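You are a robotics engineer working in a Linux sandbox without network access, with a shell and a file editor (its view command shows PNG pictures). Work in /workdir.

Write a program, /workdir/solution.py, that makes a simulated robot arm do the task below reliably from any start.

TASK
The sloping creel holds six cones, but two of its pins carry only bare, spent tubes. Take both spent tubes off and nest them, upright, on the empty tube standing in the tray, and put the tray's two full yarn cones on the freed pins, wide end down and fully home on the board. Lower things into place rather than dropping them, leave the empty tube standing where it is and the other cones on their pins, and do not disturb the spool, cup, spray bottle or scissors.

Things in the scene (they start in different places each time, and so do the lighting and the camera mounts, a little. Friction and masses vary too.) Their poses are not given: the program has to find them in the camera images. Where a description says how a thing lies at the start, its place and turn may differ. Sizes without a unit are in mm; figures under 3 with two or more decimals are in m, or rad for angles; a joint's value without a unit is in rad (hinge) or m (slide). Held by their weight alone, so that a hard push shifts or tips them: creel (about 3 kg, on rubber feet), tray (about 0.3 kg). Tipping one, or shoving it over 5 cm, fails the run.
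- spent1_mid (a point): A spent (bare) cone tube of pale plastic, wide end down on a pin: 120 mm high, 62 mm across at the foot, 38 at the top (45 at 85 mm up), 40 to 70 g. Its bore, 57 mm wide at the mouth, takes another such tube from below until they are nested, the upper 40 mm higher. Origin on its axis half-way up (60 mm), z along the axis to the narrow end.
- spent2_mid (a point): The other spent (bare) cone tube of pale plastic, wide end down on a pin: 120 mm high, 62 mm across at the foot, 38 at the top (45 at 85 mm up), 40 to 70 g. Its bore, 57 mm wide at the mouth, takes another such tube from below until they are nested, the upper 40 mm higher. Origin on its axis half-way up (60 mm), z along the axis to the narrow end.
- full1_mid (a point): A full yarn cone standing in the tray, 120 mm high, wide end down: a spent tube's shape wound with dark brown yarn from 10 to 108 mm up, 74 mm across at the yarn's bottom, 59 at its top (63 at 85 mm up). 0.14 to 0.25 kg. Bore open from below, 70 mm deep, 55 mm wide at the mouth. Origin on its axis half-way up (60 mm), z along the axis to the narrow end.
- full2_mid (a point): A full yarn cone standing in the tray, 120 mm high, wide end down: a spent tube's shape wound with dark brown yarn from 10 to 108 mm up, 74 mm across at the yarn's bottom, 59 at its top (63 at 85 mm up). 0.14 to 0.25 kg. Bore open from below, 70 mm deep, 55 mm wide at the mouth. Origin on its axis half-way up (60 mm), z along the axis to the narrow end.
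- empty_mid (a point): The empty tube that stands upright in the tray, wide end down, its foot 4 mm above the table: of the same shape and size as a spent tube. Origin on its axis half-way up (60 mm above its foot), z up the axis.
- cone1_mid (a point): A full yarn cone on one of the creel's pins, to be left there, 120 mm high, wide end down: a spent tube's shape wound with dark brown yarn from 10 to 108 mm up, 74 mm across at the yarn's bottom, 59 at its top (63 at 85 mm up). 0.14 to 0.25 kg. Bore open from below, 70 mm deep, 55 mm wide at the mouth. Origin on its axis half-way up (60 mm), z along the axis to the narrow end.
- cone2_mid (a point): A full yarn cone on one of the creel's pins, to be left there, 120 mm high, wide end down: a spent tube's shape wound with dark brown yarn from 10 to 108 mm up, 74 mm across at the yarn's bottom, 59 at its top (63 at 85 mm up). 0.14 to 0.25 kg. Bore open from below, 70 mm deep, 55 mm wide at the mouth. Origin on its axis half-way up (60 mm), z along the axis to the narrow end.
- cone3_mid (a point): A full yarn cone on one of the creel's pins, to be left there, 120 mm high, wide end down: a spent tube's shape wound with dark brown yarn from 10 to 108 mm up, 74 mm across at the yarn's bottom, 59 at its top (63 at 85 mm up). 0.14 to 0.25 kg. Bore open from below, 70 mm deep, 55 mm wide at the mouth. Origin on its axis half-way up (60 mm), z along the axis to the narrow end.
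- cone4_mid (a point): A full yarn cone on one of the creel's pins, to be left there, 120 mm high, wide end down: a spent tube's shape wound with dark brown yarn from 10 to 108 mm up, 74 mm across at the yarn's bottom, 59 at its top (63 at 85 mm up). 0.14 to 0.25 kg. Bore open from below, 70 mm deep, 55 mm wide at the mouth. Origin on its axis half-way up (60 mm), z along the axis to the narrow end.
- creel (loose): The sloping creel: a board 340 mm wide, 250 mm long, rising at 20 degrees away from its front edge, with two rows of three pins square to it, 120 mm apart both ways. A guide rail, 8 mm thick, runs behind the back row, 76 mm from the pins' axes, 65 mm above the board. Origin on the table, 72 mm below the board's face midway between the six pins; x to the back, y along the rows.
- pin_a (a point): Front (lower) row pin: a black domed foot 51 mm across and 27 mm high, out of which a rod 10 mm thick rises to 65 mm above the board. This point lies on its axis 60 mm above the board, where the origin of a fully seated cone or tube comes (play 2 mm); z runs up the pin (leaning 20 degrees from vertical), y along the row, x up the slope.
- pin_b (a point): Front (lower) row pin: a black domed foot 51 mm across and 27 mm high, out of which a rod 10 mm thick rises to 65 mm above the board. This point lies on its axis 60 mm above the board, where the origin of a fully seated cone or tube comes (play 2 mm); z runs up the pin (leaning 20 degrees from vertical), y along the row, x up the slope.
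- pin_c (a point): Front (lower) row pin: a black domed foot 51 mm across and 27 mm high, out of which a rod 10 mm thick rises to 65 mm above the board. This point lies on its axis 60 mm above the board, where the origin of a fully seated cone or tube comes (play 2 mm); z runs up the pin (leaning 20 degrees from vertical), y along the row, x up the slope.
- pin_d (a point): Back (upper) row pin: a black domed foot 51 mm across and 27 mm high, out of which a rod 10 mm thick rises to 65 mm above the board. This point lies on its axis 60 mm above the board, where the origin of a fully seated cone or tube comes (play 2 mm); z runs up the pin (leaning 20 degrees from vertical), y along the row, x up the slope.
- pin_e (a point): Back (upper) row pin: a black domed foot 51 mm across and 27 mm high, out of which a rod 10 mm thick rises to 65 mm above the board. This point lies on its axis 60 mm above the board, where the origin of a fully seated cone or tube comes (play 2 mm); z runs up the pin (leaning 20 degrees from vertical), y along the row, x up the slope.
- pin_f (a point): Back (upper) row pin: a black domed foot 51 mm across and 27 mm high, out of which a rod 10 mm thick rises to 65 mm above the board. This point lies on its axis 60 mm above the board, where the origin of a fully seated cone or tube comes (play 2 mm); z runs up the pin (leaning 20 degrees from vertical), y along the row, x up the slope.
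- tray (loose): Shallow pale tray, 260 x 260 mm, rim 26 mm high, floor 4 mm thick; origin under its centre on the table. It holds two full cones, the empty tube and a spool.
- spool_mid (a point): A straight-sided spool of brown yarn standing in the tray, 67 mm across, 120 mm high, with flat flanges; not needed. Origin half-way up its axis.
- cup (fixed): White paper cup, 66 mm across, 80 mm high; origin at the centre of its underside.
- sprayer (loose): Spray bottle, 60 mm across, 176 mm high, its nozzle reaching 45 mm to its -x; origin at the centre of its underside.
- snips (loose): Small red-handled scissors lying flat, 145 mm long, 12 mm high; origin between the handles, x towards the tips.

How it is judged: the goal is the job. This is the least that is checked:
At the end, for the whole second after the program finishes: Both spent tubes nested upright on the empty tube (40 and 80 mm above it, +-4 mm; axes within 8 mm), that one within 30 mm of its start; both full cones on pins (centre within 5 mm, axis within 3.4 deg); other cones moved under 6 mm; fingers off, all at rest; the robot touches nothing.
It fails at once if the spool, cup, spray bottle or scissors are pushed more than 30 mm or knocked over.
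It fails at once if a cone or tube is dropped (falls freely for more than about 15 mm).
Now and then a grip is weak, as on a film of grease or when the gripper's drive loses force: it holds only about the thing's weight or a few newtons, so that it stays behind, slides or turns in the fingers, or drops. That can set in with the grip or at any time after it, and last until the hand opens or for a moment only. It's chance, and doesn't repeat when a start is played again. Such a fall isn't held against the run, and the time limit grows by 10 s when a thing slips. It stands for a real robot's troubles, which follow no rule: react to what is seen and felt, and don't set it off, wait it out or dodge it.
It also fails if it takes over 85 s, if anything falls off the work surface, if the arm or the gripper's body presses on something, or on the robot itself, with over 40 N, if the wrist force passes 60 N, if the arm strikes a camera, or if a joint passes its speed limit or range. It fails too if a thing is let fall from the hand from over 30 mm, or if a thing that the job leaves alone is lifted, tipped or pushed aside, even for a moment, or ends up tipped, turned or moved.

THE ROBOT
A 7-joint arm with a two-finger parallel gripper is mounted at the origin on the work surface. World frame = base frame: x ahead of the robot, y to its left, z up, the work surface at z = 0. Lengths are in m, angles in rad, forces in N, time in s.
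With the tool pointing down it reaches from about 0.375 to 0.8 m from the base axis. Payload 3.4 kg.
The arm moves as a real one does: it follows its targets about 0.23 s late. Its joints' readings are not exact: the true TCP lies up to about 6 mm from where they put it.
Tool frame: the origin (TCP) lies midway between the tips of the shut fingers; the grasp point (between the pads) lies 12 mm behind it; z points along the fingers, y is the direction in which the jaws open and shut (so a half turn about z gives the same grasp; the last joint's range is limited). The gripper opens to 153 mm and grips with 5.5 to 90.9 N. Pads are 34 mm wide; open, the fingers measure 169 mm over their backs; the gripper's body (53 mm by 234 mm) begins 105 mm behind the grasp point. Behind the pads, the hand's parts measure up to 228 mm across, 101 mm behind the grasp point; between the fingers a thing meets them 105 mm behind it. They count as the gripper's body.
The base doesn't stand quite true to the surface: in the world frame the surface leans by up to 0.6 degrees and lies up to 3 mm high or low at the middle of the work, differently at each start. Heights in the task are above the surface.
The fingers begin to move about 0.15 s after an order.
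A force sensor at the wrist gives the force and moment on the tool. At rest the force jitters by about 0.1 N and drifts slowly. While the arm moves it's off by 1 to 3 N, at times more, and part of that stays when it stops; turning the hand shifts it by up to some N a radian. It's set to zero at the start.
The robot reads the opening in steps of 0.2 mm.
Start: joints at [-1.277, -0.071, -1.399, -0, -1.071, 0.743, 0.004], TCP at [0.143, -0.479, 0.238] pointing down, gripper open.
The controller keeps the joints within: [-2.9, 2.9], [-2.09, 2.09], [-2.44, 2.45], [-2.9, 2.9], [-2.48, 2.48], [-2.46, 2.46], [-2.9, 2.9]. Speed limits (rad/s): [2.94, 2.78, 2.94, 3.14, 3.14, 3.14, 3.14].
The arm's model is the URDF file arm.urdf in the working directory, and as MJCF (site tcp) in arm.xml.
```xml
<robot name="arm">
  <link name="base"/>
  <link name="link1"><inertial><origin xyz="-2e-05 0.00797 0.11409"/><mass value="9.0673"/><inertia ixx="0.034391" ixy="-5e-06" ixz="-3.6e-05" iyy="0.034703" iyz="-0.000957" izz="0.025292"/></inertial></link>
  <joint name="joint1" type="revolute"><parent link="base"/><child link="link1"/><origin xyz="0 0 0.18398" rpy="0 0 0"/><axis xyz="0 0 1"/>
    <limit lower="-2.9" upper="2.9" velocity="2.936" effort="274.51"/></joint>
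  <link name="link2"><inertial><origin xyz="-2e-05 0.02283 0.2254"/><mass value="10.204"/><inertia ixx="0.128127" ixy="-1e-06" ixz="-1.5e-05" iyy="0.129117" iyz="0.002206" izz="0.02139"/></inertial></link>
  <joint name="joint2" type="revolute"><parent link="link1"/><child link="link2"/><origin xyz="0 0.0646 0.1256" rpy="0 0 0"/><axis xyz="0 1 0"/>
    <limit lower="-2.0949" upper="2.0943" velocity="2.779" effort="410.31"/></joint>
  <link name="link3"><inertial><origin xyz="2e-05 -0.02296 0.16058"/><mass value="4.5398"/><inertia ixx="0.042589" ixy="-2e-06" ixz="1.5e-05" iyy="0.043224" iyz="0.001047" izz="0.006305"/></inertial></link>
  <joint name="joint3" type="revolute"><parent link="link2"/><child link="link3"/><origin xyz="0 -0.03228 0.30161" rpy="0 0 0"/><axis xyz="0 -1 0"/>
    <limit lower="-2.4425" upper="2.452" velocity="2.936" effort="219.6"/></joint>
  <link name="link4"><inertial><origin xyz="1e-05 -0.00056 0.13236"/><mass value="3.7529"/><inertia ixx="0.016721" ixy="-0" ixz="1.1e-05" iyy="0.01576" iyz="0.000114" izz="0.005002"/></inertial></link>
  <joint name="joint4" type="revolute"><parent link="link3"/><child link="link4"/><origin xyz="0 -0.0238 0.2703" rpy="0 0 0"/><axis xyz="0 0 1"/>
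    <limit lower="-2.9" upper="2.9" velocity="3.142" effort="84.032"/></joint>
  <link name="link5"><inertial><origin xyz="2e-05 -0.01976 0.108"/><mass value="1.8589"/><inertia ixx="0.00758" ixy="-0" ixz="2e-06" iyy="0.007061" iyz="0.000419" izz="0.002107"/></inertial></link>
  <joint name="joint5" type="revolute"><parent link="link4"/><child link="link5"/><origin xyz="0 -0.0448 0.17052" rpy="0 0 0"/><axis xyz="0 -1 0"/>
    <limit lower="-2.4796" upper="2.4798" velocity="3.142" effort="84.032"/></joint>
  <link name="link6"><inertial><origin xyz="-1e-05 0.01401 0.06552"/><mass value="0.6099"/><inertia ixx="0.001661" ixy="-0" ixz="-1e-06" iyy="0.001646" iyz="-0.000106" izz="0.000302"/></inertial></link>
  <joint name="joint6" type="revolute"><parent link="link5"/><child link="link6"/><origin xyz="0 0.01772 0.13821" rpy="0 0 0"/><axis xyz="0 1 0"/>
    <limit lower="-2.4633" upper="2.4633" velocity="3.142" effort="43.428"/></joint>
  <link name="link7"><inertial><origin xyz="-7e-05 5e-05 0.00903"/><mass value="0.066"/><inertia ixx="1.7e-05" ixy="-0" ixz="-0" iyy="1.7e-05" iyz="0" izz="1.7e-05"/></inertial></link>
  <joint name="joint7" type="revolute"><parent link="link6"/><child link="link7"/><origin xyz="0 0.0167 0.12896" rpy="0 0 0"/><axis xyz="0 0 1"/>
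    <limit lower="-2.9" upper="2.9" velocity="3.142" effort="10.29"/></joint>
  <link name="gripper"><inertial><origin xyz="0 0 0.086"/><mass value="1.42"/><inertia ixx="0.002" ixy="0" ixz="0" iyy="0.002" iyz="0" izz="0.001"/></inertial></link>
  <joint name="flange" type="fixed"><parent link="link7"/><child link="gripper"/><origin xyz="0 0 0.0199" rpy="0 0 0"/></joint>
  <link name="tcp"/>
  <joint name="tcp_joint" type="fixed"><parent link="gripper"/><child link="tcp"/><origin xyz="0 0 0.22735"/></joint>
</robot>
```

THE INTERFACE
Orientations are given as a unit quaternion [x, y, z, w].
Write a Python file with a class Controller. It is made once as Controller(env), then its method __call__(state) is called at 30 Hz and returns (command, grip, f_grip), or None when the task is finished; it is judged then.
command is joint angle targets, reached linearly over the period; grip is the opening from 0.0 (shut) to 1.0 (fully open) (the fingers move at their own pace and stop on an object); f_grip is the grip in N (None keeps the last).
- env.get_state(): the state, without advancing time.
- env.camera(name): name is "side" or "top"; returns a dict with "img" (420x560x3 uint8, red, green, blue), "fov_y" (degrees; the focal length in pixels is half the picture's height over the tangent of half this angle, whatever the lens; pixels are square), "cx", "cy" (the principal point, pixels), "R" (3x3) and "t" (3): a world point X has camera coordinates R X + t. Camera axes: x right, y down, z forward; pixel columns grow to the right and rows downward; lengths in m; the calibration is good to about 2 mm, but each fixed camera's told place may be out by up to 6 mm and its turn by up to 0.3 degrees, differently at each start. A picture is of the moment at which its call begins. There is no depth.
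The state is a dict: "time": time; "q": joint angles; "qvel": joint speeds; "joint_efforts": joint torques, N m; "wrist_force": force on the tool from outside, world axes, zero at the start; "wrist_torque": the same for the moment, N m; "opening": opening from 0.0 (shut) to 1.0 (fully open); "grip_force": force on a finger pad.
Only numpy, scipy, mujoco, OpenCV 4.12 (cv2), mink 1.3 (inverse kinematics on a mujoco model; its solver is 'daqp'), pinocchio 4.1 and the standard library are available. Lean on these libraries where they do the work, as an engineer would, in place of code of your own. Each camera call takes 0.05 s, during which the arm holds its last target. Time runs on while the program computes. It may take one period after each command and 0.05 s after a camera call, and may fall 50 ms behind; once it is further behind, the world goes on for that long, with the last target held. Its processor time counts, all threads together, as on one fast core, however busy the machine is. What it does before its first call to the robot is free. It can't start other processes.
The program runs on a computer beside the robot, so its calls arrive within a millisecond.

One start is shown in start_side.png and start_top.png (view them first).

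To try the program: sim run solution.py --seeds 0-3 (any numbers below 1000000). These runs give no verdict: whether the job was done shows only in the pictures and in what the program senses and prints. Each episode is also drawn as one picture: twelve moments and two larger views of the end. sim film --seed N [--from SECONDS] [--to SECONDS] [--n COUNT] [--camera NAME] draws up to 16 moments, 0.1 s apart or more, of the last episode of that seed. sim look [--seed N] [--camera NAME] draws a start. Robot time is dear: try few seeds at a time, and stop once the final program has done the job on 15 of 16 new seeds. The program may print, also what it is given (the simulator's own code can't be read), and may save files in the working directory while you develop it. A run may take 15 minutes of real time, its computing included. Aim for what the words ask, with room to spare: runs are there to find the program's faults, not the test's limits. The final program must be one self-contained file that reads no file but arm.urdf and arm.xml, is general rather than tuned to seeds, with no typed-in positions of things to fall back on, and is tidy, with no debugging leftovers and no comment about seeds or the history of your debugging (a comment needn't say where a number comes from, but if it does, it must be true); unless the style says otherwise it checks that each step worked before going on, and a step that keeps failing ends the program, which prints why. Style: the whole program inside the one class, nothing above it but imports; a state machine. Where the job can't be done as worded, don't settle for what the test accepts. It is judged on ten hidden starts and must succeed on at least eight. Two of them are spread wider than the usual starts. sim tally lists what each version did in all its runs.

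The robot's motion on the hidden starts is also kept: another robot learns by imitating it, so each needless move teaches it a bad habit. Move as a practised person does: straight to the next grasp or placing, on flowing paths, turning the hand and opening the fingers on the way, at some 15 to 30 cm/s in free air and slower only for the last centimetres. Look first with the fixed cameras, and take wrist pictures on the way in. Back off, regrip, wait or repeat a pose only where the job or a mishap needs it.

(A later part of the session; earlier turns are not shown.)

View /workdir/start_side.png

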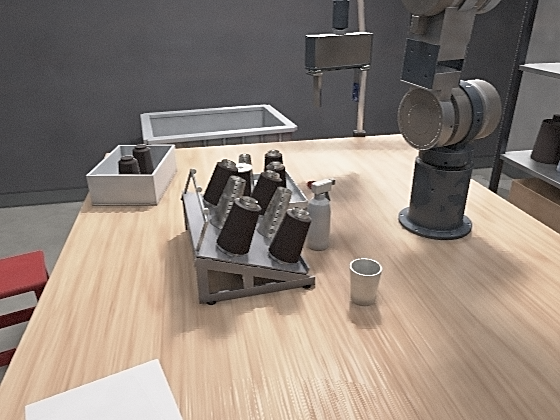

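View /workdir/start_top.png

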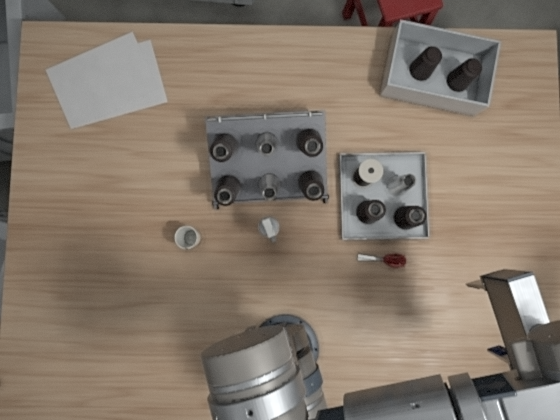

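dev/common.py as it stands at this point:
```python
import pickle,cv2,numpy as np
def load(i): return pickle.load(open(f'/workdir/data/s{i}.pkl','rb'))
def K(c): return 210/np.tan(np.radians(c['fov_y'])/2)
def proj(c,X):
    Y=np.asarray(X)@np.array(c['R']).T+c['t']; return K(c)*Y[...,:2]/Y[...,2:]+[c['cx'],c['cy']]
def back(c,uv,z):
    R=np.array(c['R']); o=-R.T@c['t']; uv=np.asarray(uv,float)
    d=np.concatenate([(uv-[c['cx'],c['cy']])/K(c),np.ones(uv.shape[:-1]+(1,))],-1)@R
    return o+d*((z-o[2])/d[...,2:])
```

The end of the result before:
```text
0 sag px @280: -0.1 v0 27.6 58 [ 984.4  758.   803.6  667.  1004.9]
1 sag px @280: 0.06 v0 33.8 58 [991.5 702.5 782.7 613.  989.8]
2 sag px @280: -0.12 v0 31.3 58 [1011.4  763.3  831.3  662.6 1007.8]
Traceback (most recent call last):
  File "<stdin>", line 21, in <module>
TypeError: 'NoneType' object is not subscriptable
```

```bash
cd /workdir; cat > dev/percep.py <<'E'
import cv2, numpy as np
from types import SimpleNamespace as NS
from scipy.spatial.transform import Rotation

class P:
    UP=np.array([0,0,1.])
    SLOPE=np.radians(20)
    TUBE=((0,.031),(.12,.019))
    YARN=((.010,.037),(.108,.0295))
    SPOOL=((0,.0335),(.12,.0335))
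    @staticmethod
    def view(shot):
        log=np.log(shot['img'].astype(np.float32)+8)
        lum=cv2.GaussianBlur(log.mean(2),(0,0),.6)
        warm=cv2.GaussianBlur(log[...,0]-log[...,2],(0,0),1.)
        grad=lambda a: cv2.merge([cv2.Sobel(a,-1,1,0,scale=1/8),cv2.Sobel(a,-1,0,1,scale=1/8)])
        R,t=np.array(shot['R']),np.array(shot['t'])
        f=shot['img'].shape[0]/2/np.tan(np.radians(shot['fov_y'])/2)
        K=np.array([[f,0,shot['cx']],[0,f,shot['cy']],[0,0,1]])
        return NS(img=shot['img'],lum=lum,warm=warm,dlum=grad(lum),dwarm=grad(warm),M=K@R,eye=-R.T@t)
    @staticmethod
    def project(v,X):
        h=((X-v.eye).reshape(-1,3)@v.M.T).reshape(X.shape)
        return (h[...,:2]/h[...,2:]).astype(np.float32)
    def sample(self,v,im,X):
        uv=self.project(v,X)
        out=cv2.remap(im,uv.reshape(-1,uv.shape[-2],2),None,cv2.INTER_LINEAR,borderMode=cv2.BORDER_REPLICATE)
        return out.reshape(uv.shape[:-1]+im.shape[2:])
    @staticmethod
    def circle(foot,axis,h,r,n=32):
        u=np.cross(axis,[.6,.8,0] if abs(axis[2])>.5 else [0,0,1]); u/=np.linalg.norm(u)
        a=np.arange(n)[:,None]*2*np.pi/n
        return foot+h*axis+r*(np.cos(a)*u+np.sin(a)*np.cross(axis,u))
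    def outline(self,v,X,n=40):
        uv=self.project(v,X)
        k=cv2.convexHull(uv,returnPoints=False).ravel(); k=np.r_[k,k[0]]
        seg=np.diff(uv[k],axis=0); ln=np.linalg.norm(seg,axis=1); s=np.r_[0,np.cumsum(ln)]
        at=(np.arange(n)+.5)*s[-1]/n; i=np.searchsorted(s,at)-1
        pts=X[k[i]]+((at-s[i])/ln[i])[:,None]*(X[k[i+1]]-X[k[i]])
        return pts, seg[i][:,::-1]*[1,-1]/ln[i,None]
    def body(self,v,foot,axis,prof,n=40):
        return self.outline(v,np.vstack([self.circle(foot,axis,h,r) for h,r in prof]),n)
    def edge(self,v,im,ol,sh):
        return (self.sample(v,im,ol[0]+sh[:,None])*ol[1]).sum(-1)
    @staticmethod
    def search(score,centre,half,step,levels):
        centre,half,step=(np.array(a,float) for a in (centre,half,step))
        for _ in range(levels):
            ax=[np.arange(-round(h/s),round(h/s)+1)*s for h,s in zip(half,step)]
            g=centre+np.stack(np.meshgrid(*ax),-1).reshape(-1,len(ax))
            sc=score(g); centre=g[np.argmax(sc)]
            half,step=step,step/3
        return centre,sc.max()
    def creel_R(self,yaw): return Rotation.from_euler('ZY',[yaw,-self.SLOPE]).as_matrix()
    @staticmethod
    def rect(a,b,n=10):
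        s=(np.arange(n)+.5)/n*2-1; o=np.ones(n)
        return np.c_[np.r_[o,-o,s,s]*a,np.r_[s,s,o,-o]*b,np.zeros(4*n)]
    @staticmethod
    def placed(X,poses):
        c,s=np.cos(poses[:,2:]),np.sin(poses[:,2:])
        return np.stack([poses[:,:1]+c*X[:,0]-s*X[:,1],poses[:,1:2]+s*X[:,0]+c*X[:,1],0*c+X[:,2]],-1)
    def slab(self,v,grey,a,b,R,z,yaws,avoid=None):
        def sc(m,im):
            i,o=(self.rect(a+d,b+d)@R.T+[0,0,z] for d in(-m,m))
            def f(g):
                s=(self.sample(v,im,self.placed(i,g))-self.sample(v,im,self.placed(o,g))).mean(1)
                return s if avoid is None else s-(np.linalg.norm(g[:,:2]-avoid[:2],axis=1)<.22)
            return f
        p,_=self.search(sc(.018,cv2.GaussianBlur(grey,(0,0),2)),[.58,0,0],[.28,.52,yaws],[.02,.02,.13],1)
        return self.search(sc(.006,grey),p,[.021,.021,.14],[.007,.007,.035],3)
    def fit(self,v,kind,foot,axis,half,step,others=()):
        soft=lambda e,k:np.tanh(e/k)
        ring=self.body(v,foot,axis,[(.12,.019)],24); hole=self.body(v,foot,axis,[(.12,.013)],20)
        sil=self.body(v,foot,axis,{'cone':self.YARN,'tube':self.TUBE,'spool':self.SPOOL}[kind])
        lid=self.body(v,foot,axis,self.SPOOL[1:]); eye=self.body(v,foot,axis,[(.12,.008)],12)
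        def f(g):
            sh=np.c_[g,np.zeros(len(g))]
            E=lambda ol,im=v.dlum:self.edge(v,im,ol,sh)
            if kind=='cone': s=.7*soft(E(sil),.25).mean(1)+.3*soft(-E(ring),.25).mean(1)
            elif kind=='spool': s=.5*soft(-E(lid),.1).mean(1)+.5*soft(E(eye),.25).mean(1)
            else: s=.3*soft(abs(E(sil)),.1).mean(1)+.25*soft(-E(sil,v.dwarm),.02).mean(1)+.3*soft(E(hole),.2).mean(1)+.15*soft(-E(ring),.1).mean(1)
            for o in others: s=s-(np.linalg.norm(foot+sh-o,axis=1)<.06)
            return s
        p,s=self.search(f,[0,0],[half]*2,[step]*2,3)
        return foot+np.r_[p,0],s
    def survey(self,v):
        table=self.sample(v,v.warm,self.placed(self.rect(.25,.45,40),np.array([[.5,0,0]])))
        wood=np.median(table)
        grey=np.clip((wood-v.warm-.08)/.2,0,1).astype(np.float32)
        cr,cs=self.slab(v,grey,.125,.17,self.creel_R(0),.072,.65)
        tr,ts=self.slab(v,grey,.13,.13,np.eye(3),.02,.78,cr)
        R=self.creel_R(cr[2]); o=np.r_[cr[:2],.072]
        pins=np.array([o+R@[a,b,0] for a in(-.06,.06) for b in(-.12,0,.12)])
        fits=[self.fit(v,'cone',p,R[:,2],.012,.003) for p in pins]
        sp=np.argsort([f[1] for f in fits])[:2]
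        cs_=[f[1] for f in fits]
        for i in sp: fits[i]=self.fit(v,'tube',pins[i],R[:,2],.012,.003)
        items=[]
        for kind in('spool','cone','cone','tube'):
            ft,s=self.fit(v,kind,np.r_[tr[:2],.004],self.UP,.12,.004,[i[1] for i in items])
            ft,s=self.fit(v,kind,ft,self.UP,.004,.002)
            items.append((kind,ft,s))
        return NS(cr=cr,cs=cs,tr=tr,ts=ts,R=R,pins=pins,fits=fits,sp=sp,items=items,conescores=cs_,wood=wood)
E
cat > dev/tp.py <<'E'
from common import *; from percep import *; import time
np.set_printoptions(precision=1,suppress=True,linewidth=220)
p=P(); T=[];S=[]; RES=[]
for i in range(16):
    d=load(i); t=time.process_time(); v=p.view(d['top'][0]); s=p.survey(v); t=time.process_time()-t
    res=np.array([(f[0]-q)@s.R for f,q in zip(s.fits,s.pins)])[:,:2]*1e3
    print(i,f'{t:.2f}s',np.round(s.cr*[1e3,1e3,57.3]),round(s.cs,2),np.round(s.tr*[1e3,1e3,57.3]),round(s.ts,2),s.sp,np.array(s.conescores)*100,np.array([it[2] for it in s.items])*100)
    print('    ',res.T[0],res.T[1], 'mindist',min(np.linalg.norm(a[1]-b[1]) for a in s.items for b in s.items if a is not b).round(3))
    for n,L in(('top',T),('side',S)):
        w=p.view(d[n][0]); Z=3; im=cv2.resize(w.img[:,:,::-1],None,fx=Z,fy=Z,interpolation=cv2.INTER_CUBIC)
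        ob=[('tube' if k in s.sp else 'cone',f[0],s.R[:,2]) for k,f in enumerate(s.fits)]+[(k,f,p.UP) for k,f,_ in s.items]
        for k,f,a in ob:
            for prof in({'cone':p.YARN,'tube':p.TUBE,'spool':p.SPOOL}[k],[(.12,.019)]):
                for u in p.project(w,p.body(w,f,a,prof,30)[0]): cv2.circle(im,tuple(np.round((u+.5)*Z-.5).astype(int)),1,{'cone':(0,255,0),'tube':(0,0,255),'spool':(255,0,0)}[k],-1)
        for X in (p.placed(p.rect(.125,.17)@p.creel_R(0).T+[0,0,.072],s.cr[None])[0],p.placed(p.rect(.13,.13)+[0,0,.026],s.tr[None])[0]):
            for u in p.project(w,X): cv2.circle(im,tuple(np.round((u+.5)*Z-.5).astype(int)),2,(0,255,255),-1)
        L.append(im[75*Z:265*Z,120*Z:445*Z] if n=='top' else im[130*Z:390*Z,140*Z:390*Z])
for k in range(2): cv2.imwrite(f'../pics/t{k}.png',np.vstack([np.hstack(T[k*8+r*2:k*8+r*2+2]) for r in range(4)]))
cv2.imwrite(f'../pics/s.png',np.vstack([np.hstack(S[r*3:r*3+3]) for r in range(2)]))
E
cd dev; python3 tp.py
```

View /workdir/pics/t1.png

View /workdir/pics/s.png

```text
0 0.99s [572. 165.  -7.] 0.8 [ 469. -229.   -1.] 0.92 [0 4] [18.2 37.9 50.5 71.8 25.7 45.2] [89.8 81.9 80.2 71.2]
     [-14.5  -5.9  -8.1 -14.8 -14.7 -10.8] [ -2.6 -14.5 -14.5  -2.6  -3.9 -16.2] mindist 0.102
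1 0.77s [ 535. -158.    6.] 0.83 [584. 314.  21.] 0.91 [3 0] [17.6 67.  72.6 12.  66.9 65.5] [88.6 74.  75.3 42.1]
     [-14.5 -15.2 -15.3 -14.8 -15.2 -15.3] [ 3.  -0.9 -1.6  3.  -0.6 -1.6] mindist 0.1
2 0.98s [582. 211.  -6.] 0.74 [ 571. -292.  -25.] 0.89 [4 0] [12.3 24.2 35.4 14.9 11.4 35.5] [90.3 79.2 78.  43.8]
     [-15.1  -6.4  -8.6  -5.2 -15.  -13.5] [ -0.3  -8.7 -12.6 -11.3  -0.9 -17.5] mindist 0.098
3 0.91s [ 550. -111.    1.] 0.77 [468. 237.  -1.] 0.86 [4 3] [21.5 20.9 14.6 14.5 11.4 62.3] [79.9 82.5 79.7 43.5]
     [ -0.4   2.9  -3.1 -15.  -15.1 -15.1] [ 8.3  2.9 15.7  0.7 -1.  -1. ] mindist 0.102
4 0.97s [599. 125.  -6.] 0.85 [ 441. -260.  -35.] 0.93 [4 2] [83.9 79.5 19.9 74.4 10.1 78. ] [77.1 80.8 76.3 62.6]
     [-15.2 -15.1 -13.3 -15.2 -14.7 -15. ] [ 1.   0.  -2.1  0.7 -0.6 -1.6] mindist 0.102
5 0.98s [ 601. -168.   -3.] 0.73 [473. 251.  18.] 0.85 [0 3] [16.5 21.3 63.5 17.8 18.2 55.3] [71.6 75.4 74.1 46.2]
     [-15.2  -2.6 -15.  -15.1  -4.5 -15. ] [ 3.2  9.2 -0.5  1.8 14.1 -1.2] mindist 0.096
6 0.91s [594. 158.  -1.] 0.73 [ 511. -282.    0.] 0.82 [0 3] [11.4 68.1 58.9 12.  67.1 64.9] [76.9 70.4 72.6 40.7]
     [-14.4 -15.  -15.  -14.7 -15.  -15. ] [ 0.3  0.3  0.3  0.3 -0.4 -0.4] mindist 0.103
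7 0.96s [642. -75.  -4.] 0.87 [438. 291.  16.] 0.89 [0 3] [11.7 16.8 27.9 12.1 12.7 13. ] [84.4 73.  68.5 49.5]
     [-15.   -1.9  -5.6 -15.1  -0.  -13.7] [ -1.2  -8.2 -14.1   0.1   0.3 -15.5] mindist 0.1
8 0.90s [522. 124.   3.] 0.73 [ 585. -255.   -9.] 0.91 [3 0] [18.5 72.9 62.8 13.3 70.4 62.1] [89.9 81.1 81.7 63. ]
     [-14.1 -15.1 -15.1 -13.5 -15.1 -15.1] [-0.4 -1.4 -1.4  0.5 -0.7 -0.7] mindist 0.099
9 0.86s [ 589. -158.    4.] 0.85 [561. 245.  20.] 0.92 [4 1] [24.2 10.5 62.9 21.6  9.4 61.5] [84.5 74.8 66.2 51.3]
     [ -5.4 -15.  -15.  -10.2 -15.  -15. ] [13.1  1.8  0.5 16.1  0.8  0.5] mindist 0.102
10 0.91s [524. 169.  -5.] 0.78 [ 591. -195.    5.] 0.95 [2 5] [30.4 42.3 17.3 60.8 33.6 19.8] [89.5 79.5 80.4 44.2]
     [ -4.4  -7.5  -2.6 -15.   -8.2  -4.8] [ -3.8  -8.7 -14.   -1.4 -10.8 -14.2] mindist 0.102
11 0.91s [544. 271.  -7.] 0.73 [ 489. -236.   10.] 0.93 [2 3] [74.  32.8  8.8 11.2 27.6 35.9] [75.5 80.3 75.2 62.6]
     [-15.1  -5.6 -14.7 -15.2  -9.8 -10.8] [ -0.2 -14.8  -3.9   0.8 -17.  -16.1] mindist 0.1
12 0.94s [ 606. -129.   -5.] 0.82 [449. 255.  21.] 0.95 [5 1] [22.7 12.8 20.3 24.4 14.   8.4] [81.3 76.5 74.9 45.9]
     [ -9.4 -15.2  -0.5 -13.1  -1.2 -15.1] [12.9  1.1  3.  14.9  7.3  0.4] mindist 0.1
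13 1.00s [ 510. -285.   -3.] 0.69 [575. 169. -15.] 0.88 [1 3] [19.5  6.9 63.3 10.  55.7 65.4] [71.3 67.3 67.9 40.5]
     [ -5.3 -14.4 -15.  -15.1 -15.  -15. ] [12.8 -0.4 -0.4  0.6 -1.4 -1.7] mindist 0.102
14 0.91s [ 552. -165.    5.] 0.68 [471. 224.   9.] 0.91 [2 5] [24.6 24.2 10.4 23.3 20.6 12.8] [78.9 81.7 82.5 63.9]
     [ -7.9  -1.3 -14.9 -10.7  -6.7 -14.3] [16.9 13.9  2.5 17.2 16.7  2.4] mindist 0.099
15 0.98s [555. 149.  -6.] 0.73 [ 578. -203.    6.] 0.82 [5 1] [51.8  9.5 43.8 53.9 51.7  6.8] [73.5 70.7 63.6 31.9]
     [-15.1 -14.4 -15.  -15.  -15.  -14.4] [-0.4 -1.  -1.4 -0.8 -1.1 -4. ] mindist 0.103
```

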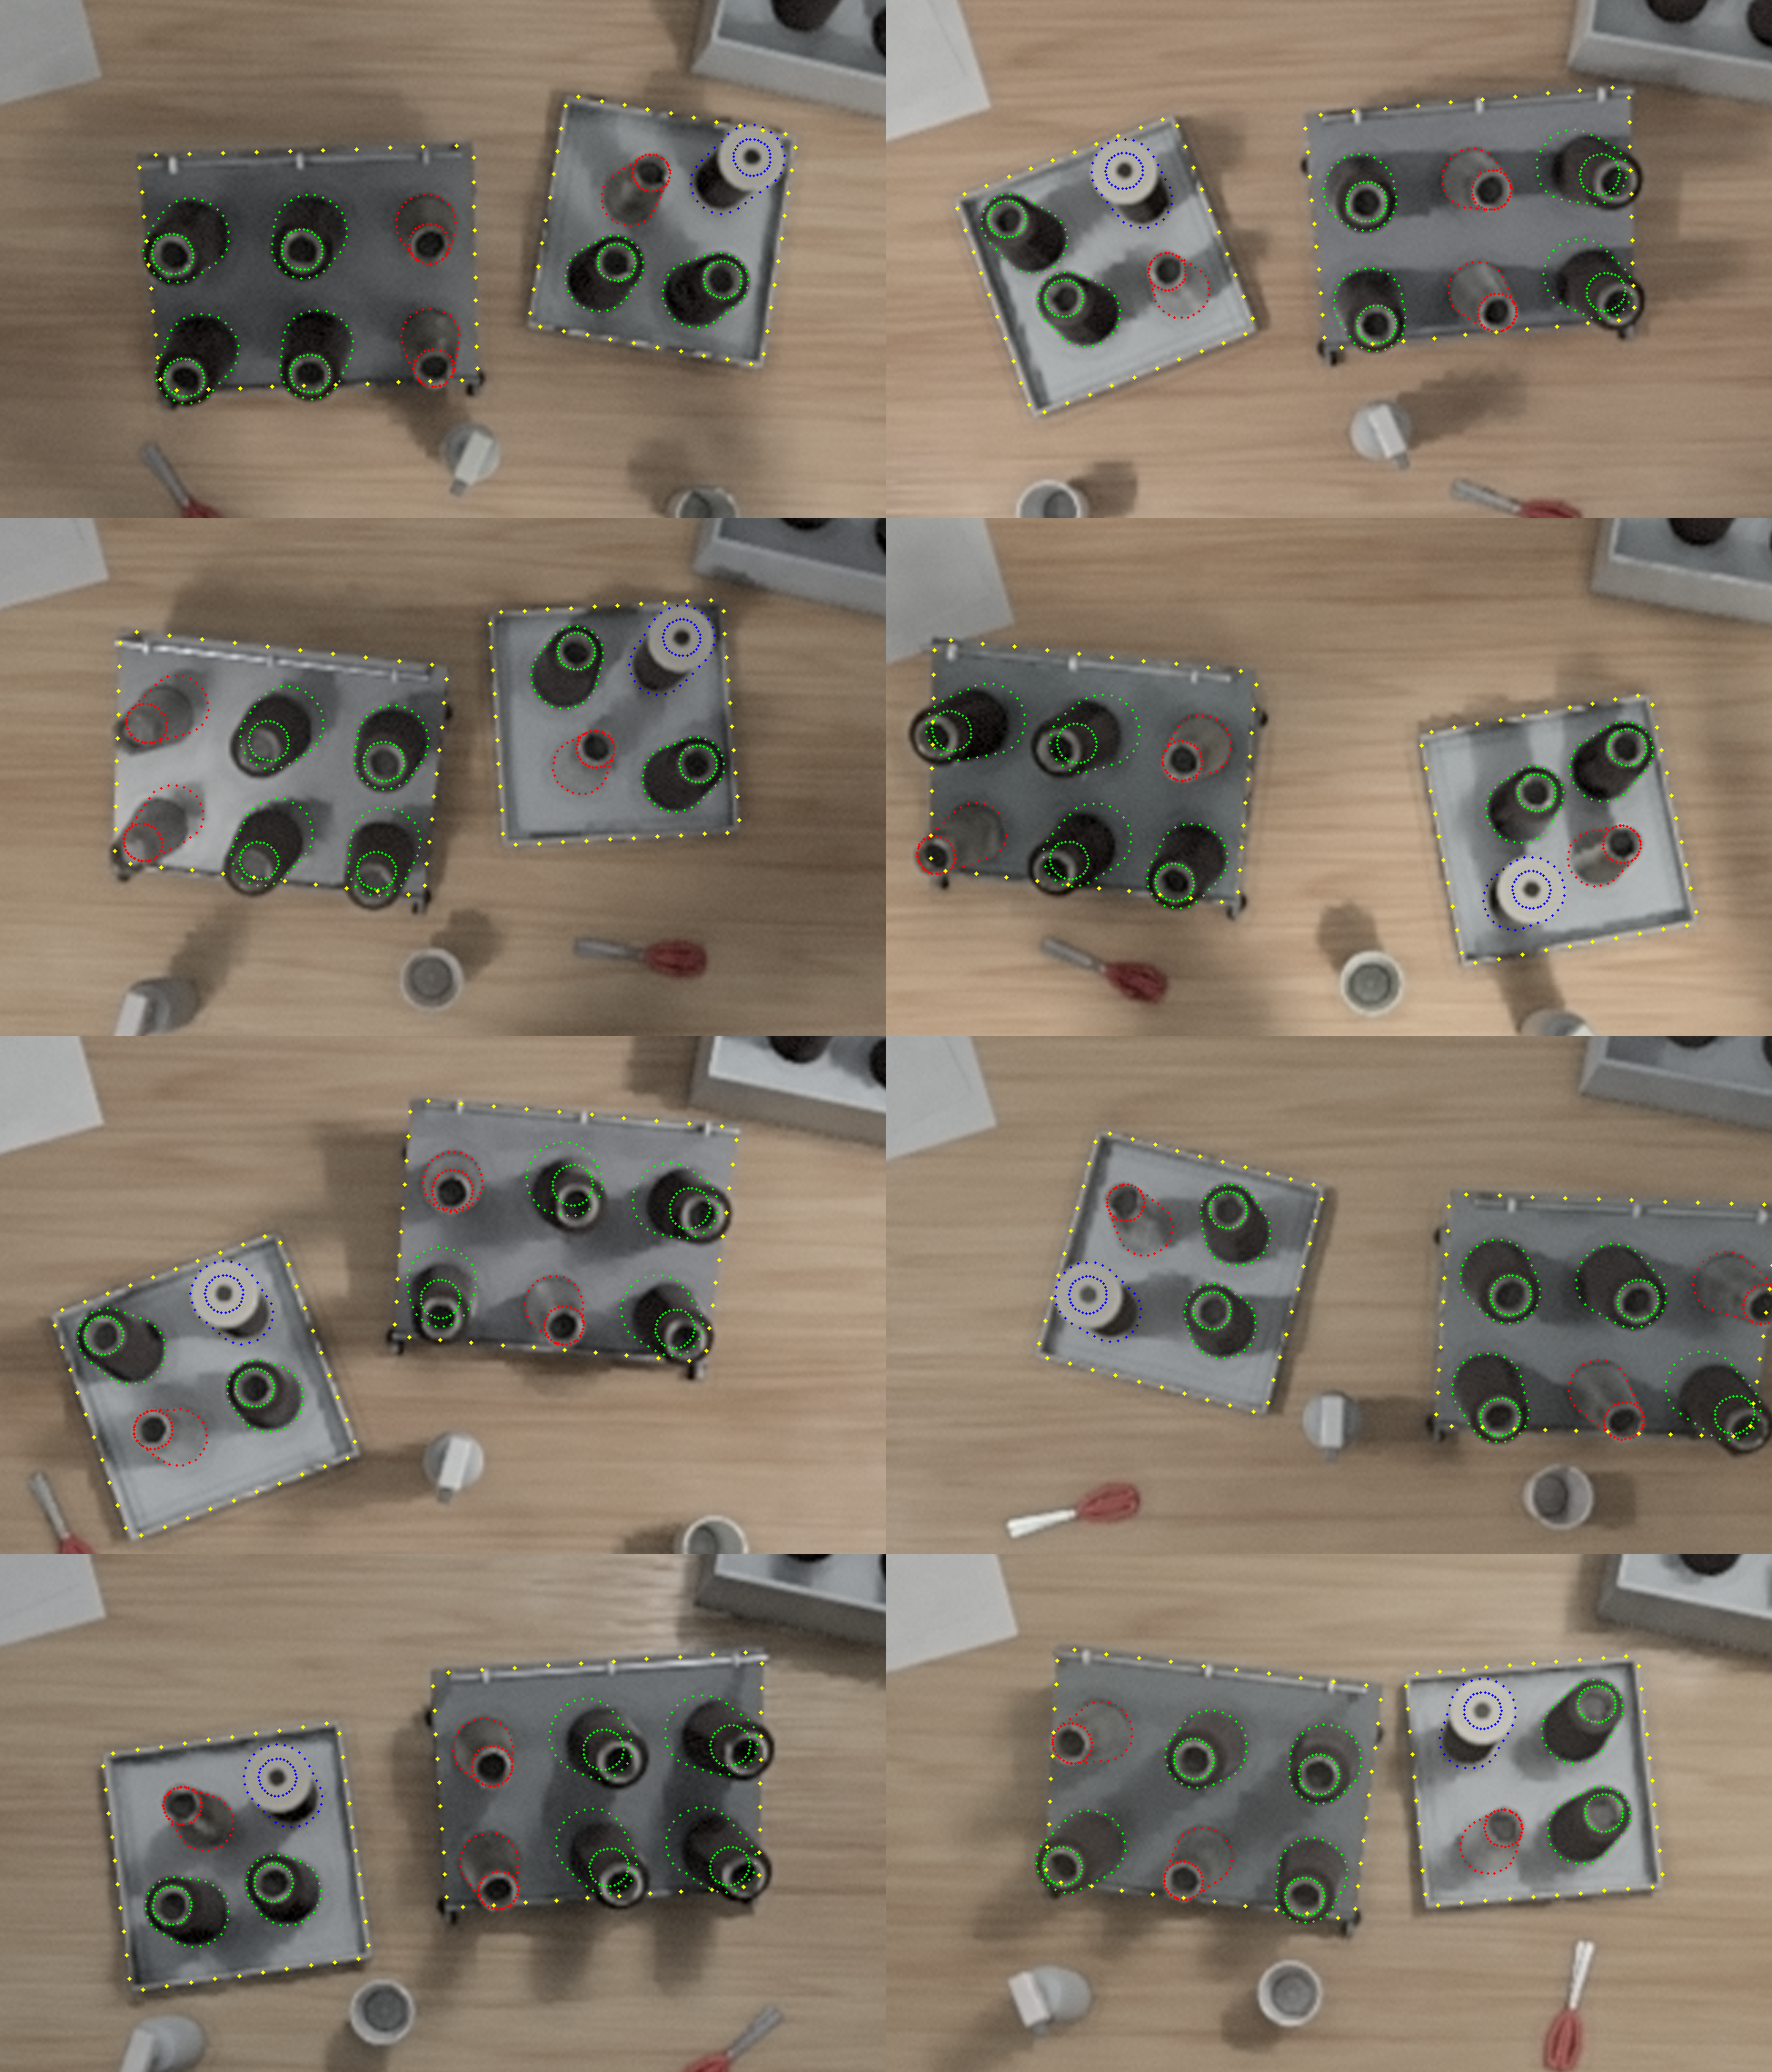

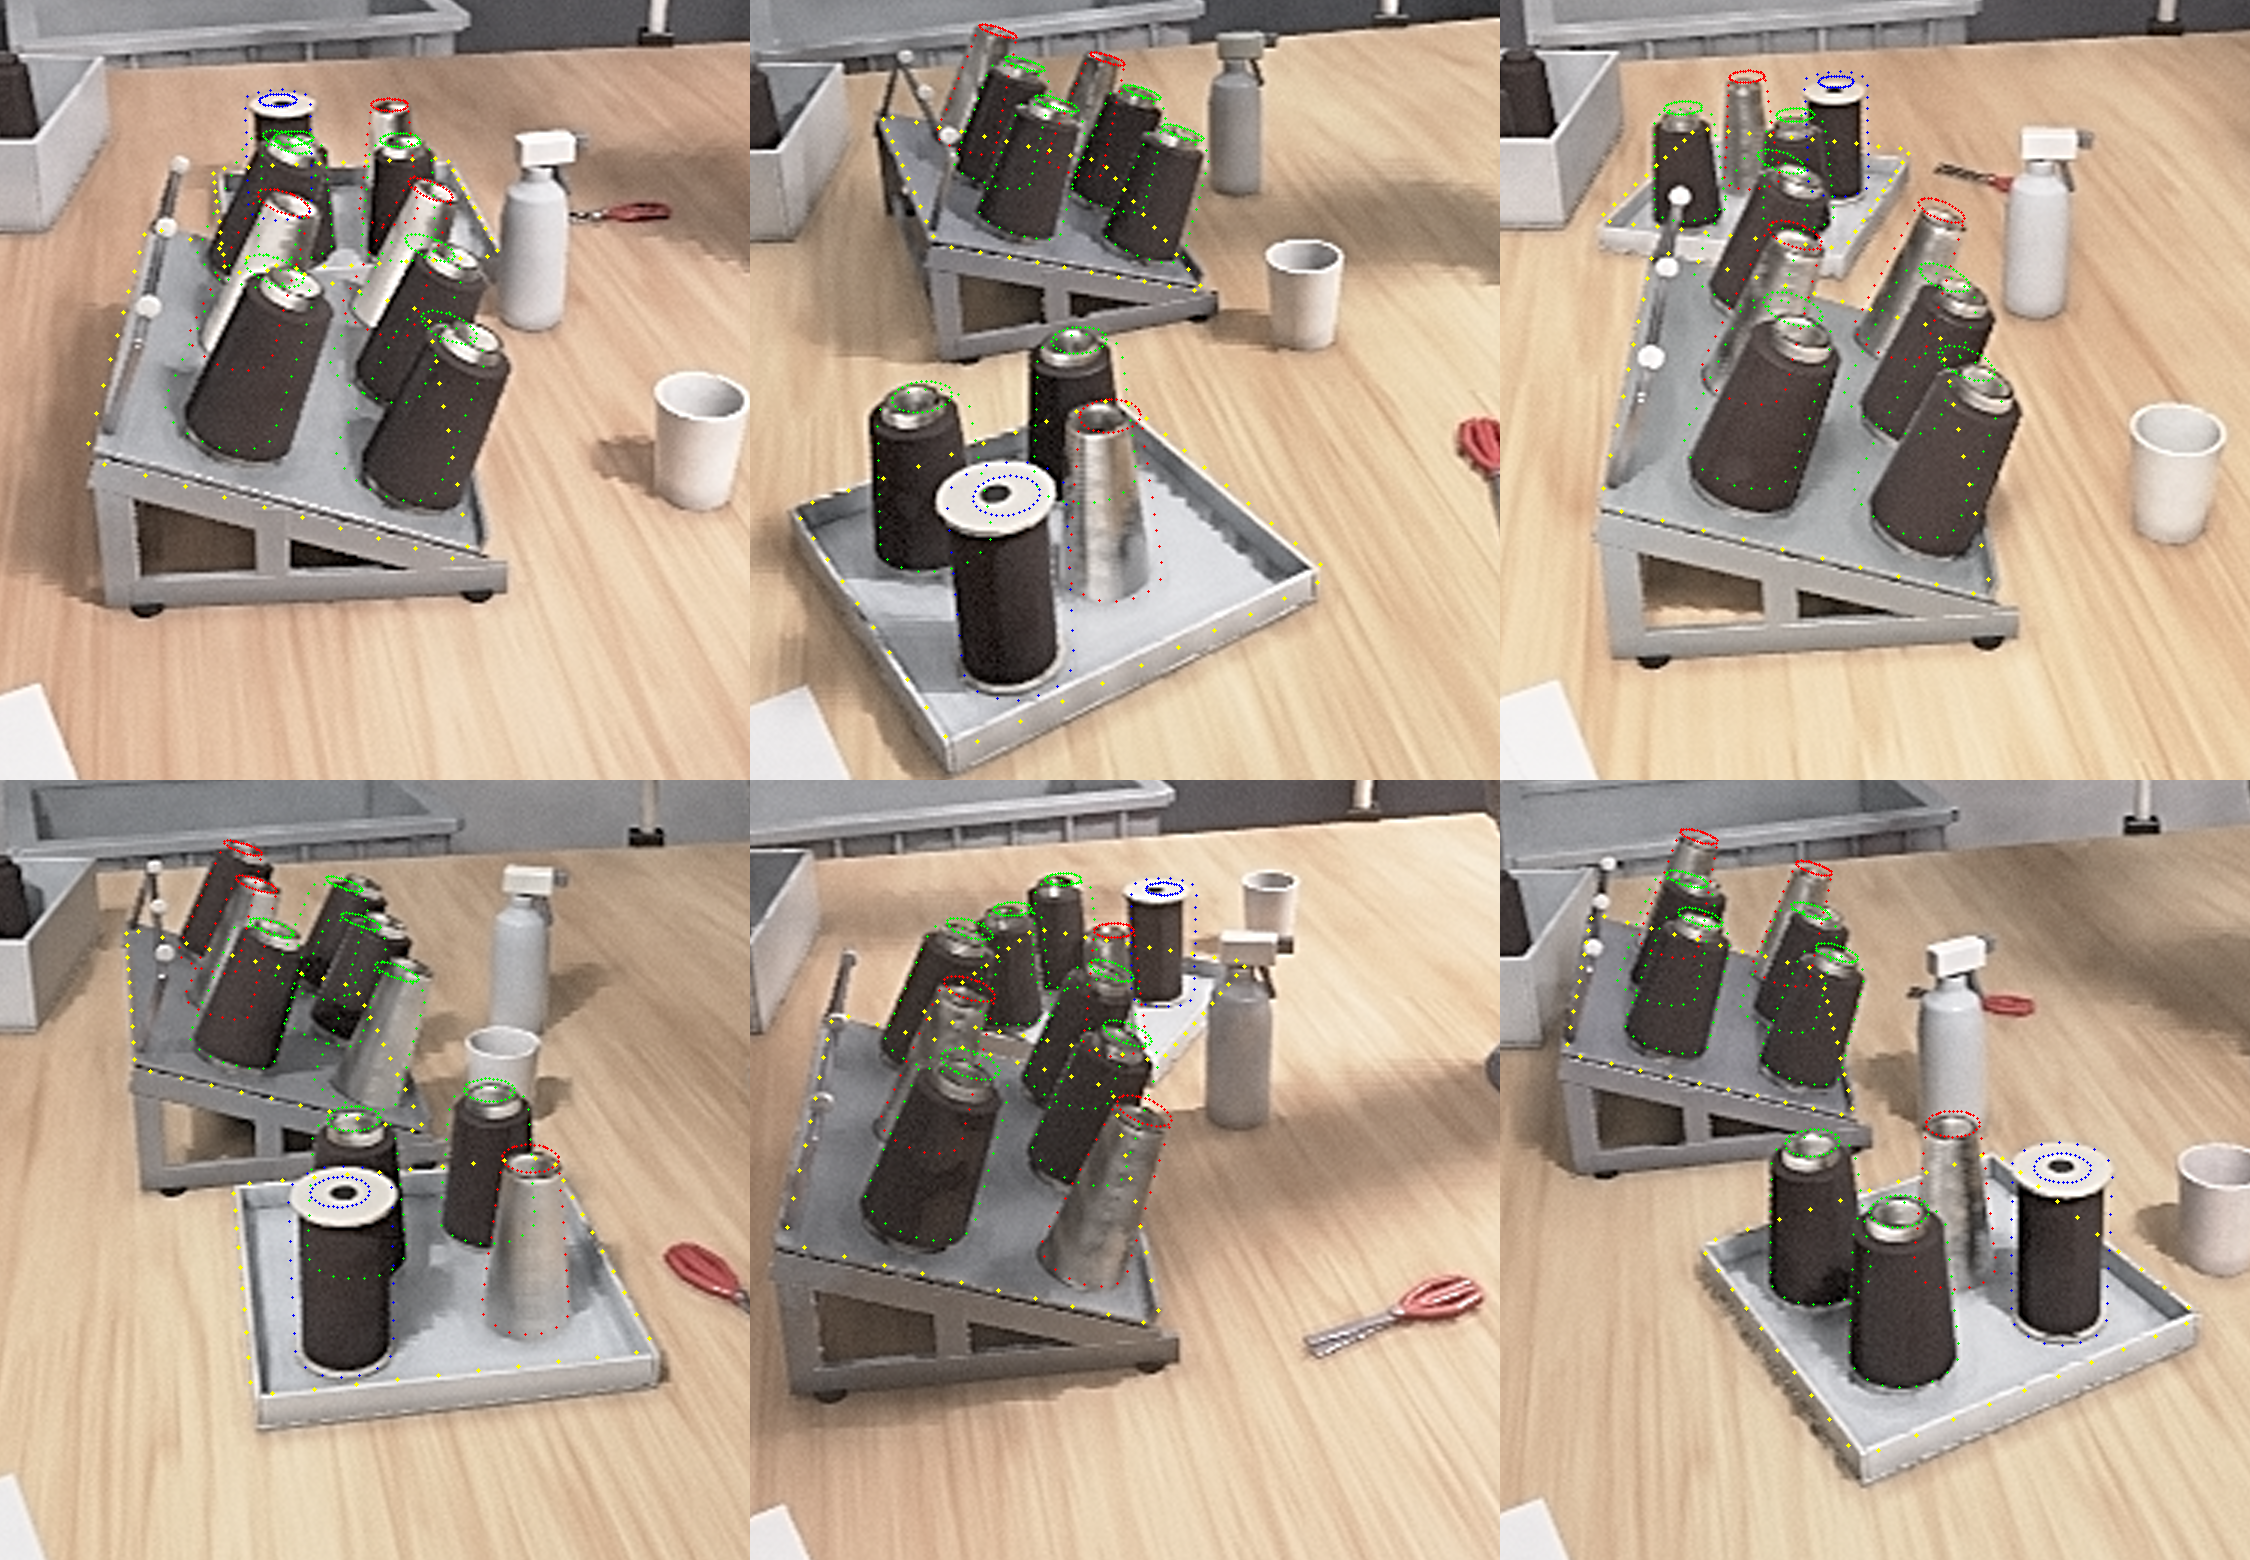

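```bash
cd /workdir/dev; sed -i 's/o+R@\[a,b,0\] for a/o+R@[a-.02,b,0] for a/; s/self.creel_R(0),.072,.65/self.creel_R(0),.072+.02*np.sin(self.SLOPE),.65/; s/o=np.r_\[cr\[:2\],.072\]/o=np.r_[cr[:2],.072+.02*np.sin(self.SLOPE)]/; s/^class P:/cv2.setNumThreads(0)\nclass P:/' percep.py; python3 tp.py
```

```text
0 1.10s [571. 164.  -7.] 0.83 [ 469. -229.   -1.] 0.92 [0 4] [18.1 76.3 69.8 75.8 25.6 79.8] [89.8 81.9 80.2 71.2]
     [4.2 2.  1.9 2.3 3.4 1.9] [-0.8 -0.7 -0.1 -1.  -2.2 -0.4] mindist 0.102
1 0.94s [ 534. -158.    6.] 0.84 [584. 314.  21.] 0.91 [3 0] [12.9 69.9 73.8  7.5 71.5 68.1] [88.6 74.  75.3 42.1]
     [4.7 2.8 2.9 3.8 2.1 2.7] [ 2.8 -0.7 -2.   2.9 -0.6 -1.6] mindist 0.1
2 0.94s [581. 210.  -6.] 0.79 [ 571. -292.  -25.] 0.89 [4 0] [19.  61.1 67.5 63.  13.8 71.9] [90.3 79.2 78.  43.8]
     [2.9 0.3 0.  1.3 2.2 0.3] [-0.4 -0.3  0.  -0.2 -0.4  0. ] mindist 0.098
3 0.94s [ 548. -111.    1.] 0.75 [468. 237.  -1.] 0.86 [2 4] [64.1 67.9 13.3 67.3 20.9 67.8] [79.9 82.5 79.7 43.5]
     [2.5 2.8 3.1 2.5 2.5 2.8] [-1.4 -1.1 -1.4 -0.7 -1.4 -1.7] mindist 0.102
4 0.91s [598. 124.  -6.] 0.83 [ 441. -260.  -35.] 0.93 [4 2] [84.4 79.8 19.7 75.1 17.1 79.5] [77.1 80.8 76.3 62.6]
     [3.6 3.4 5.2 3.6 4.4 2.9] [ 1.4  0.4 -1.4  1.4  0.5 -0.7] mindist 0.102
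5 0.84s [ 599. -167.   -3.] 0.68 [473. 251.  18.] 0.85 [0 3] [12.  67.2 68.4 17.8 68.3 68.2] [71.6 75.4 74.1 46.2]
     [3.6 1.9 2.6 2.4 0.6 1.7] [ 2.5  0.4 -1.2  1.5  0.  -1.9] mindist 0.096
6 0.86s [592. 158.  -2.] 0.72 [ 511. -282.    0.] 0.82 [3 0] [ 9.5 69.9 60.4  8.6 68.5 66. ] [76.9 70.4 72.6 40.7]
     [5.7 3.2 2.2 5.3 3.1 2.5] [-0.5 -0.6 -0.9  0.5 -0.2 -0.6] mindist 0.103
7 0.94s [640. -74.  -4.] 0.86 [438. 291.  16.] 0.89 [3 0] [23.7 55.6 70.6 15.1 54.8 65.5] [84.4 73.  68.5 49.5]
     [ 0.1 -1.6 -2.6 -0.2 -2.1 -3.3] [-2.  -3.5 -3.5 -1.  -1.8 -2.9] mindist 0.1
8 0.96s [521. 125.   3.] 0.71 [ 585. -255.   -9.] 0.91 [3 0] [19.  75.  74.5 12.9 73.  71.9] [89.9 81.1 81.7 63. ]
     [4.6 2.4 0.5 5.3 2.1 0.5] [-1.9 -2.5 -2.7 -0.3 -1.5 -1.7] mindist 0.099
9 0.91s [ 587. -157.    4.] 0.85 [561. 245.  20.] 0.92 [4 1] [65.5 14.9 64.9 72.7 12.9 64.5] [84.5 74.8 66.2 51.3]
     [1.3 4.1 2.8 1.  4.1 2.5] [ 1.2  0.7 -0.2  0.9  0.  -0.2] mindist 0.102
10 0.88s [522. 169.  -5.] 0.8 [ 591. -195.    5.] 0.95 [5 2] [65.4 66.4 24.5 72.9 75.1 19.7] [89.5 79.5 80.4 44.2]
     [1.6 1.3 1.2 2.  1.4 2.8] [-0.5 -0.9  0.8 -0.8 -1.2 -0.1] mindist 0.102
11 0.86s [542. 269.  -7.] 0.75 [ 489. -236.   10.] 0.93 [3 2] [74.9 79.4 18.2 15.4 74.4 79.5] [75.5 80.3 75.2 62.6]
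     [3.2 2.4 3.7 3.5 1.4 0.9] [ 2.1  1.  -1.9  2.8  1.9  0.8] mindist 0.1
12 0.81s [ 605. -127.   -4.] 0.8 [449. 255.  21.] 0.95 [5 1] [67.8 15.9 58.6 76.1 61.4 14.8] [81.3 76.5 74.9 45.9]
     [0.9 3.8 1.9 0.3 0.6 1.3] [ 0.7 -0.  -0.2  0.   0.1 -0.9] mindist 0.1
13 0.83s [ 509. -284.   -3.] 0.72 [575. 169. -15.] 0.88 [3 1] [55.9 10.5 63.7  9.9 64.7 66. ] [71.3 67.3 67.9 40.5]
     [0.7 4.4 3.5 3.1 2.  3.5] [-1.  -1.1 -1.2 -0.2 -1.9 -2.2] mindist 0.102
14 0.80s [ 551. -165.    6.] 0.69 [471. 224.   9.] 0.91 [5 2] [67.9 63.8 22.6 74.2 72.6 15.1] [78.9 81.7 82.5 63.9]
     [-0.7  0.9  3.7 -0.5  0.8  5.2] [2.8 2.6 2.3 1.4 1.6 1.4] mindist 0.099
15 0.78s [554. 148.  -7.] 0.73 [ 578. -203.    6.] 0.82 [5 1] [52.7 14.1 47.2 54.7 54.7  8.4] [73.5 70.7 63.6 31.9]
     [2.9 3.8 1.7 2.8 1.9 3.5] [-0.3 -0.5 -1.1  0.  -0.4 -3.3] mindist 0.103
```

```bash
cd /workdir/dev; cat > tq.py <<'E'
from common import *; from percep import *
np.set_printoptions(precision=2,suppress=True,linewidth=220)
p=P(); L=[]
for i in range(16):
    d=load(i); v=p.view(d['top'][0]); s=p.survey(v)
    k=[j for j in range(6) if j not in s.sp]
    a=(s.pins[:,0]+1j*s.pins[:,1]); b=np.array([f[0][0]+1j*f[0][1] for f in s.fits])
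    A=np.c_[a-a.mean(),np.ones(6)]; c=np.linalg.lstsq(A[k],b[k],rcond=None)[0]; fit=A@c
    print(i,'scale%',round((abs(c[0])-1)*100,2),'rot',round(np.degrees(np.angle(c[0])),2),'rms',round(np.std((b-fit)[k])*1e3,2),((b-fit)[s.sp]*1e3))
    L.append((v,s,np.c_[fit.real,fit.imag,s.pins[:,2]]))
# radial profiles
for kind in('tube','cone'):
  for h in(.12,):
    pr=[]
    for v,s,F in L:
        for j in range(6):
            if (j in s.sp)==(kind=='tube'):
                pr.append([p.edge(v,v.dlum,p.body(v,F[j],s.R[:,2],[(h,r*1e-3)],24),np.zeros((1,3))).mean() for r in range(8,34)])
    print(kind,dict(zip(range(8,34),np.mean(pr,0).round(2).tolist())))
def test(name,f):
    E=[]
    for v,s,F in L:
        for j in s.sp:
            ax=s.R[:,2]; g=f(v,F[j],ax)
            q,_=p.search(lambda G:g(np.c_[G,0*G[:,0]]),[0,0],[.006]*2,[.002]*2,3)
            e=F[j]+.12*ax-v.eye; par=(ax-e*ax[2]/e[2])[:2]; u=par/np.linalg.norm(par)
            E.append([q@u,q@[-u[1],u[0]]])
    print(name,np.mean(E,0)*1e3,np.std(E,0)*1e3)
for h in(.12,.115):
  for r in(.013,.014,.015): test(f'hole {h} {r}',lambda v,f,a:(lambda sh,o=p.body(v,f,a,[(h,r)],24):np.tanh(p.edge(v,v.dlum,o,sh)/.2).mean(1)))
for r in(.018,.019,.02): test(f'ring {r}',lambda v,f,a:(lambda sh,o=p.body(v,f,a,[(.12,r)],24):np.tanh(-p.edge(v,v.dlum,o,sh)/.1).mean(1)))
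test('sil',lambda v,f,a:(lambda sh,o=p.body(v,f,a,p.TUBE):np.tanh(abs(p.edge(v,v.dlum,o,sh))/.1).mean(1)))
test('silw',lambda v,f,a:(lambda sh,o=p.body(v,f,a,p.TUBE):np.tanh(-(p.edge(v,v.dwarm,o,sh))/.02).mean(1)))
E
python3 tq.py
```

```text
0 scale% 0.3 rot 0.03 rms 0.2 [2.39-0.03j 1.07-1.76j]
1 scale% -0.74 rot -0.04 rms 0.34 [1.43+3.03j 1.62+2.86j]
2 scale% 0.22 rot 0.21 rms 0.19 [1.58-0.62j 2.13+0.08j]
3 scale% -0.19 rot -0.06 rms 0.32 [ 0.22+0.06j -0.09-0.04j]
4 scale% -0.72 rot 0.07 rms 0.4 [1.46-0.15j 1.57-1.08j]
5 scale% -1.26 rot -0.37 rms 0.26 [2.56+0.42j 2.69+0.07j]
6 scale% -0.09 rot 0.29 rms 0.25 [1.88+0.57j 2.13+0.15j]
7 scale% -0.5 rot 0.56 rms 0.26 [0.86+0.41j 0.71+0.54j]
8 scale% -0.14 rot 0.71 rms 0.28 [2.  +0.92j 1.09+0.63j]
9 scale% -0.49 rot -0.32 rms 0.31 [2.59+0.09j 2.08+0.08j]
10 scale% -0.09 rot 0.04 rms 0.35 [ 1.61+0.76j -0.15+1.85j]
11 scale% -0.87 rot 0.39 rms 0.11 [1.27-0.21j 1.9 -2.12j]
12 scale% -0.39 rot -0.26 rms 0.23 [-0.05-0.21j  2.63-0.52j]
13 scale% -0.02 rot -0.67 rms 0.24 [2.64+1.87j 2.47-0.35j]
14 scale% 0.03 rot -0.66 rms 0.15 [3.27+0.31j 1.76-0.32j]
15 scale% -0.27 rot 0.3 rms 0.19 [1.86-2.91j 1.63+0.12j]
tube {8: 0.11, 9: 0.16, 10: 0.22, 11: 0.28, 12: 0.31, 13: 0.31, 14: 0.28, 15: 0.23, 16: 0.16, 17: 0.08, 18: 0.02, 19: -0.02, 20: -0.04, 21: -0.05, 22: -0.04, 23: -0.03, 24: -0.01, 25: -0.0, 26: 0.01, 27: 0.01, 28: 0.01, 29: 0.02, 30: 0.02, 31: 0.01, 32: 0.01, 33: 0.01}
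cone {8: 0.13, 9: 0.2, 10: 0.26, 11: 0.32, 12: 0.35, 13: 0.34, 14: 0.29, 15: 0.21, 16: 0.1, 17: -0.02, 18: -0.13, 19: -0.23, 20: -0.28, 21: -0.28, 22: -0.24, 23: -0.15, 24: -0.05, 25: 0.05, 26: 0.13, 27: 0.17, 28: 0.18, 29: 0.16, 30: 0.13, 31: 0.1, 32: 0.07, 33: 0.05}
hole 0.12 0.013 [-1.28 -0.22] [1.75 1.48]
hole 0.12 0.014 [-0.9 -0.1] [1.47 1.39]
hole 0.12 0.015 [-0.46  0.28] [1.85 1.1 ]
hole 0.115 0.013 [ 0.01 -0.15] [1.78 1.37]
hole 0.115 0.014 [ 0.37 -0.13] [1.71 1.43]
hole 0.115 0.015 [0.8  0.21] [1.94 0.98]
ring 0.018 [-1.02  1.1 ] [3.59 3.08]
ring 0.019 [-1.26  0.76] [1.11 2.55]
ring 0.02 [-0.63  0.36] [1.5  2.45]
sil [-3.65  0.12] [2.78 2.76]
silw [-4.79 -0.03] [4.22 1.59]
```

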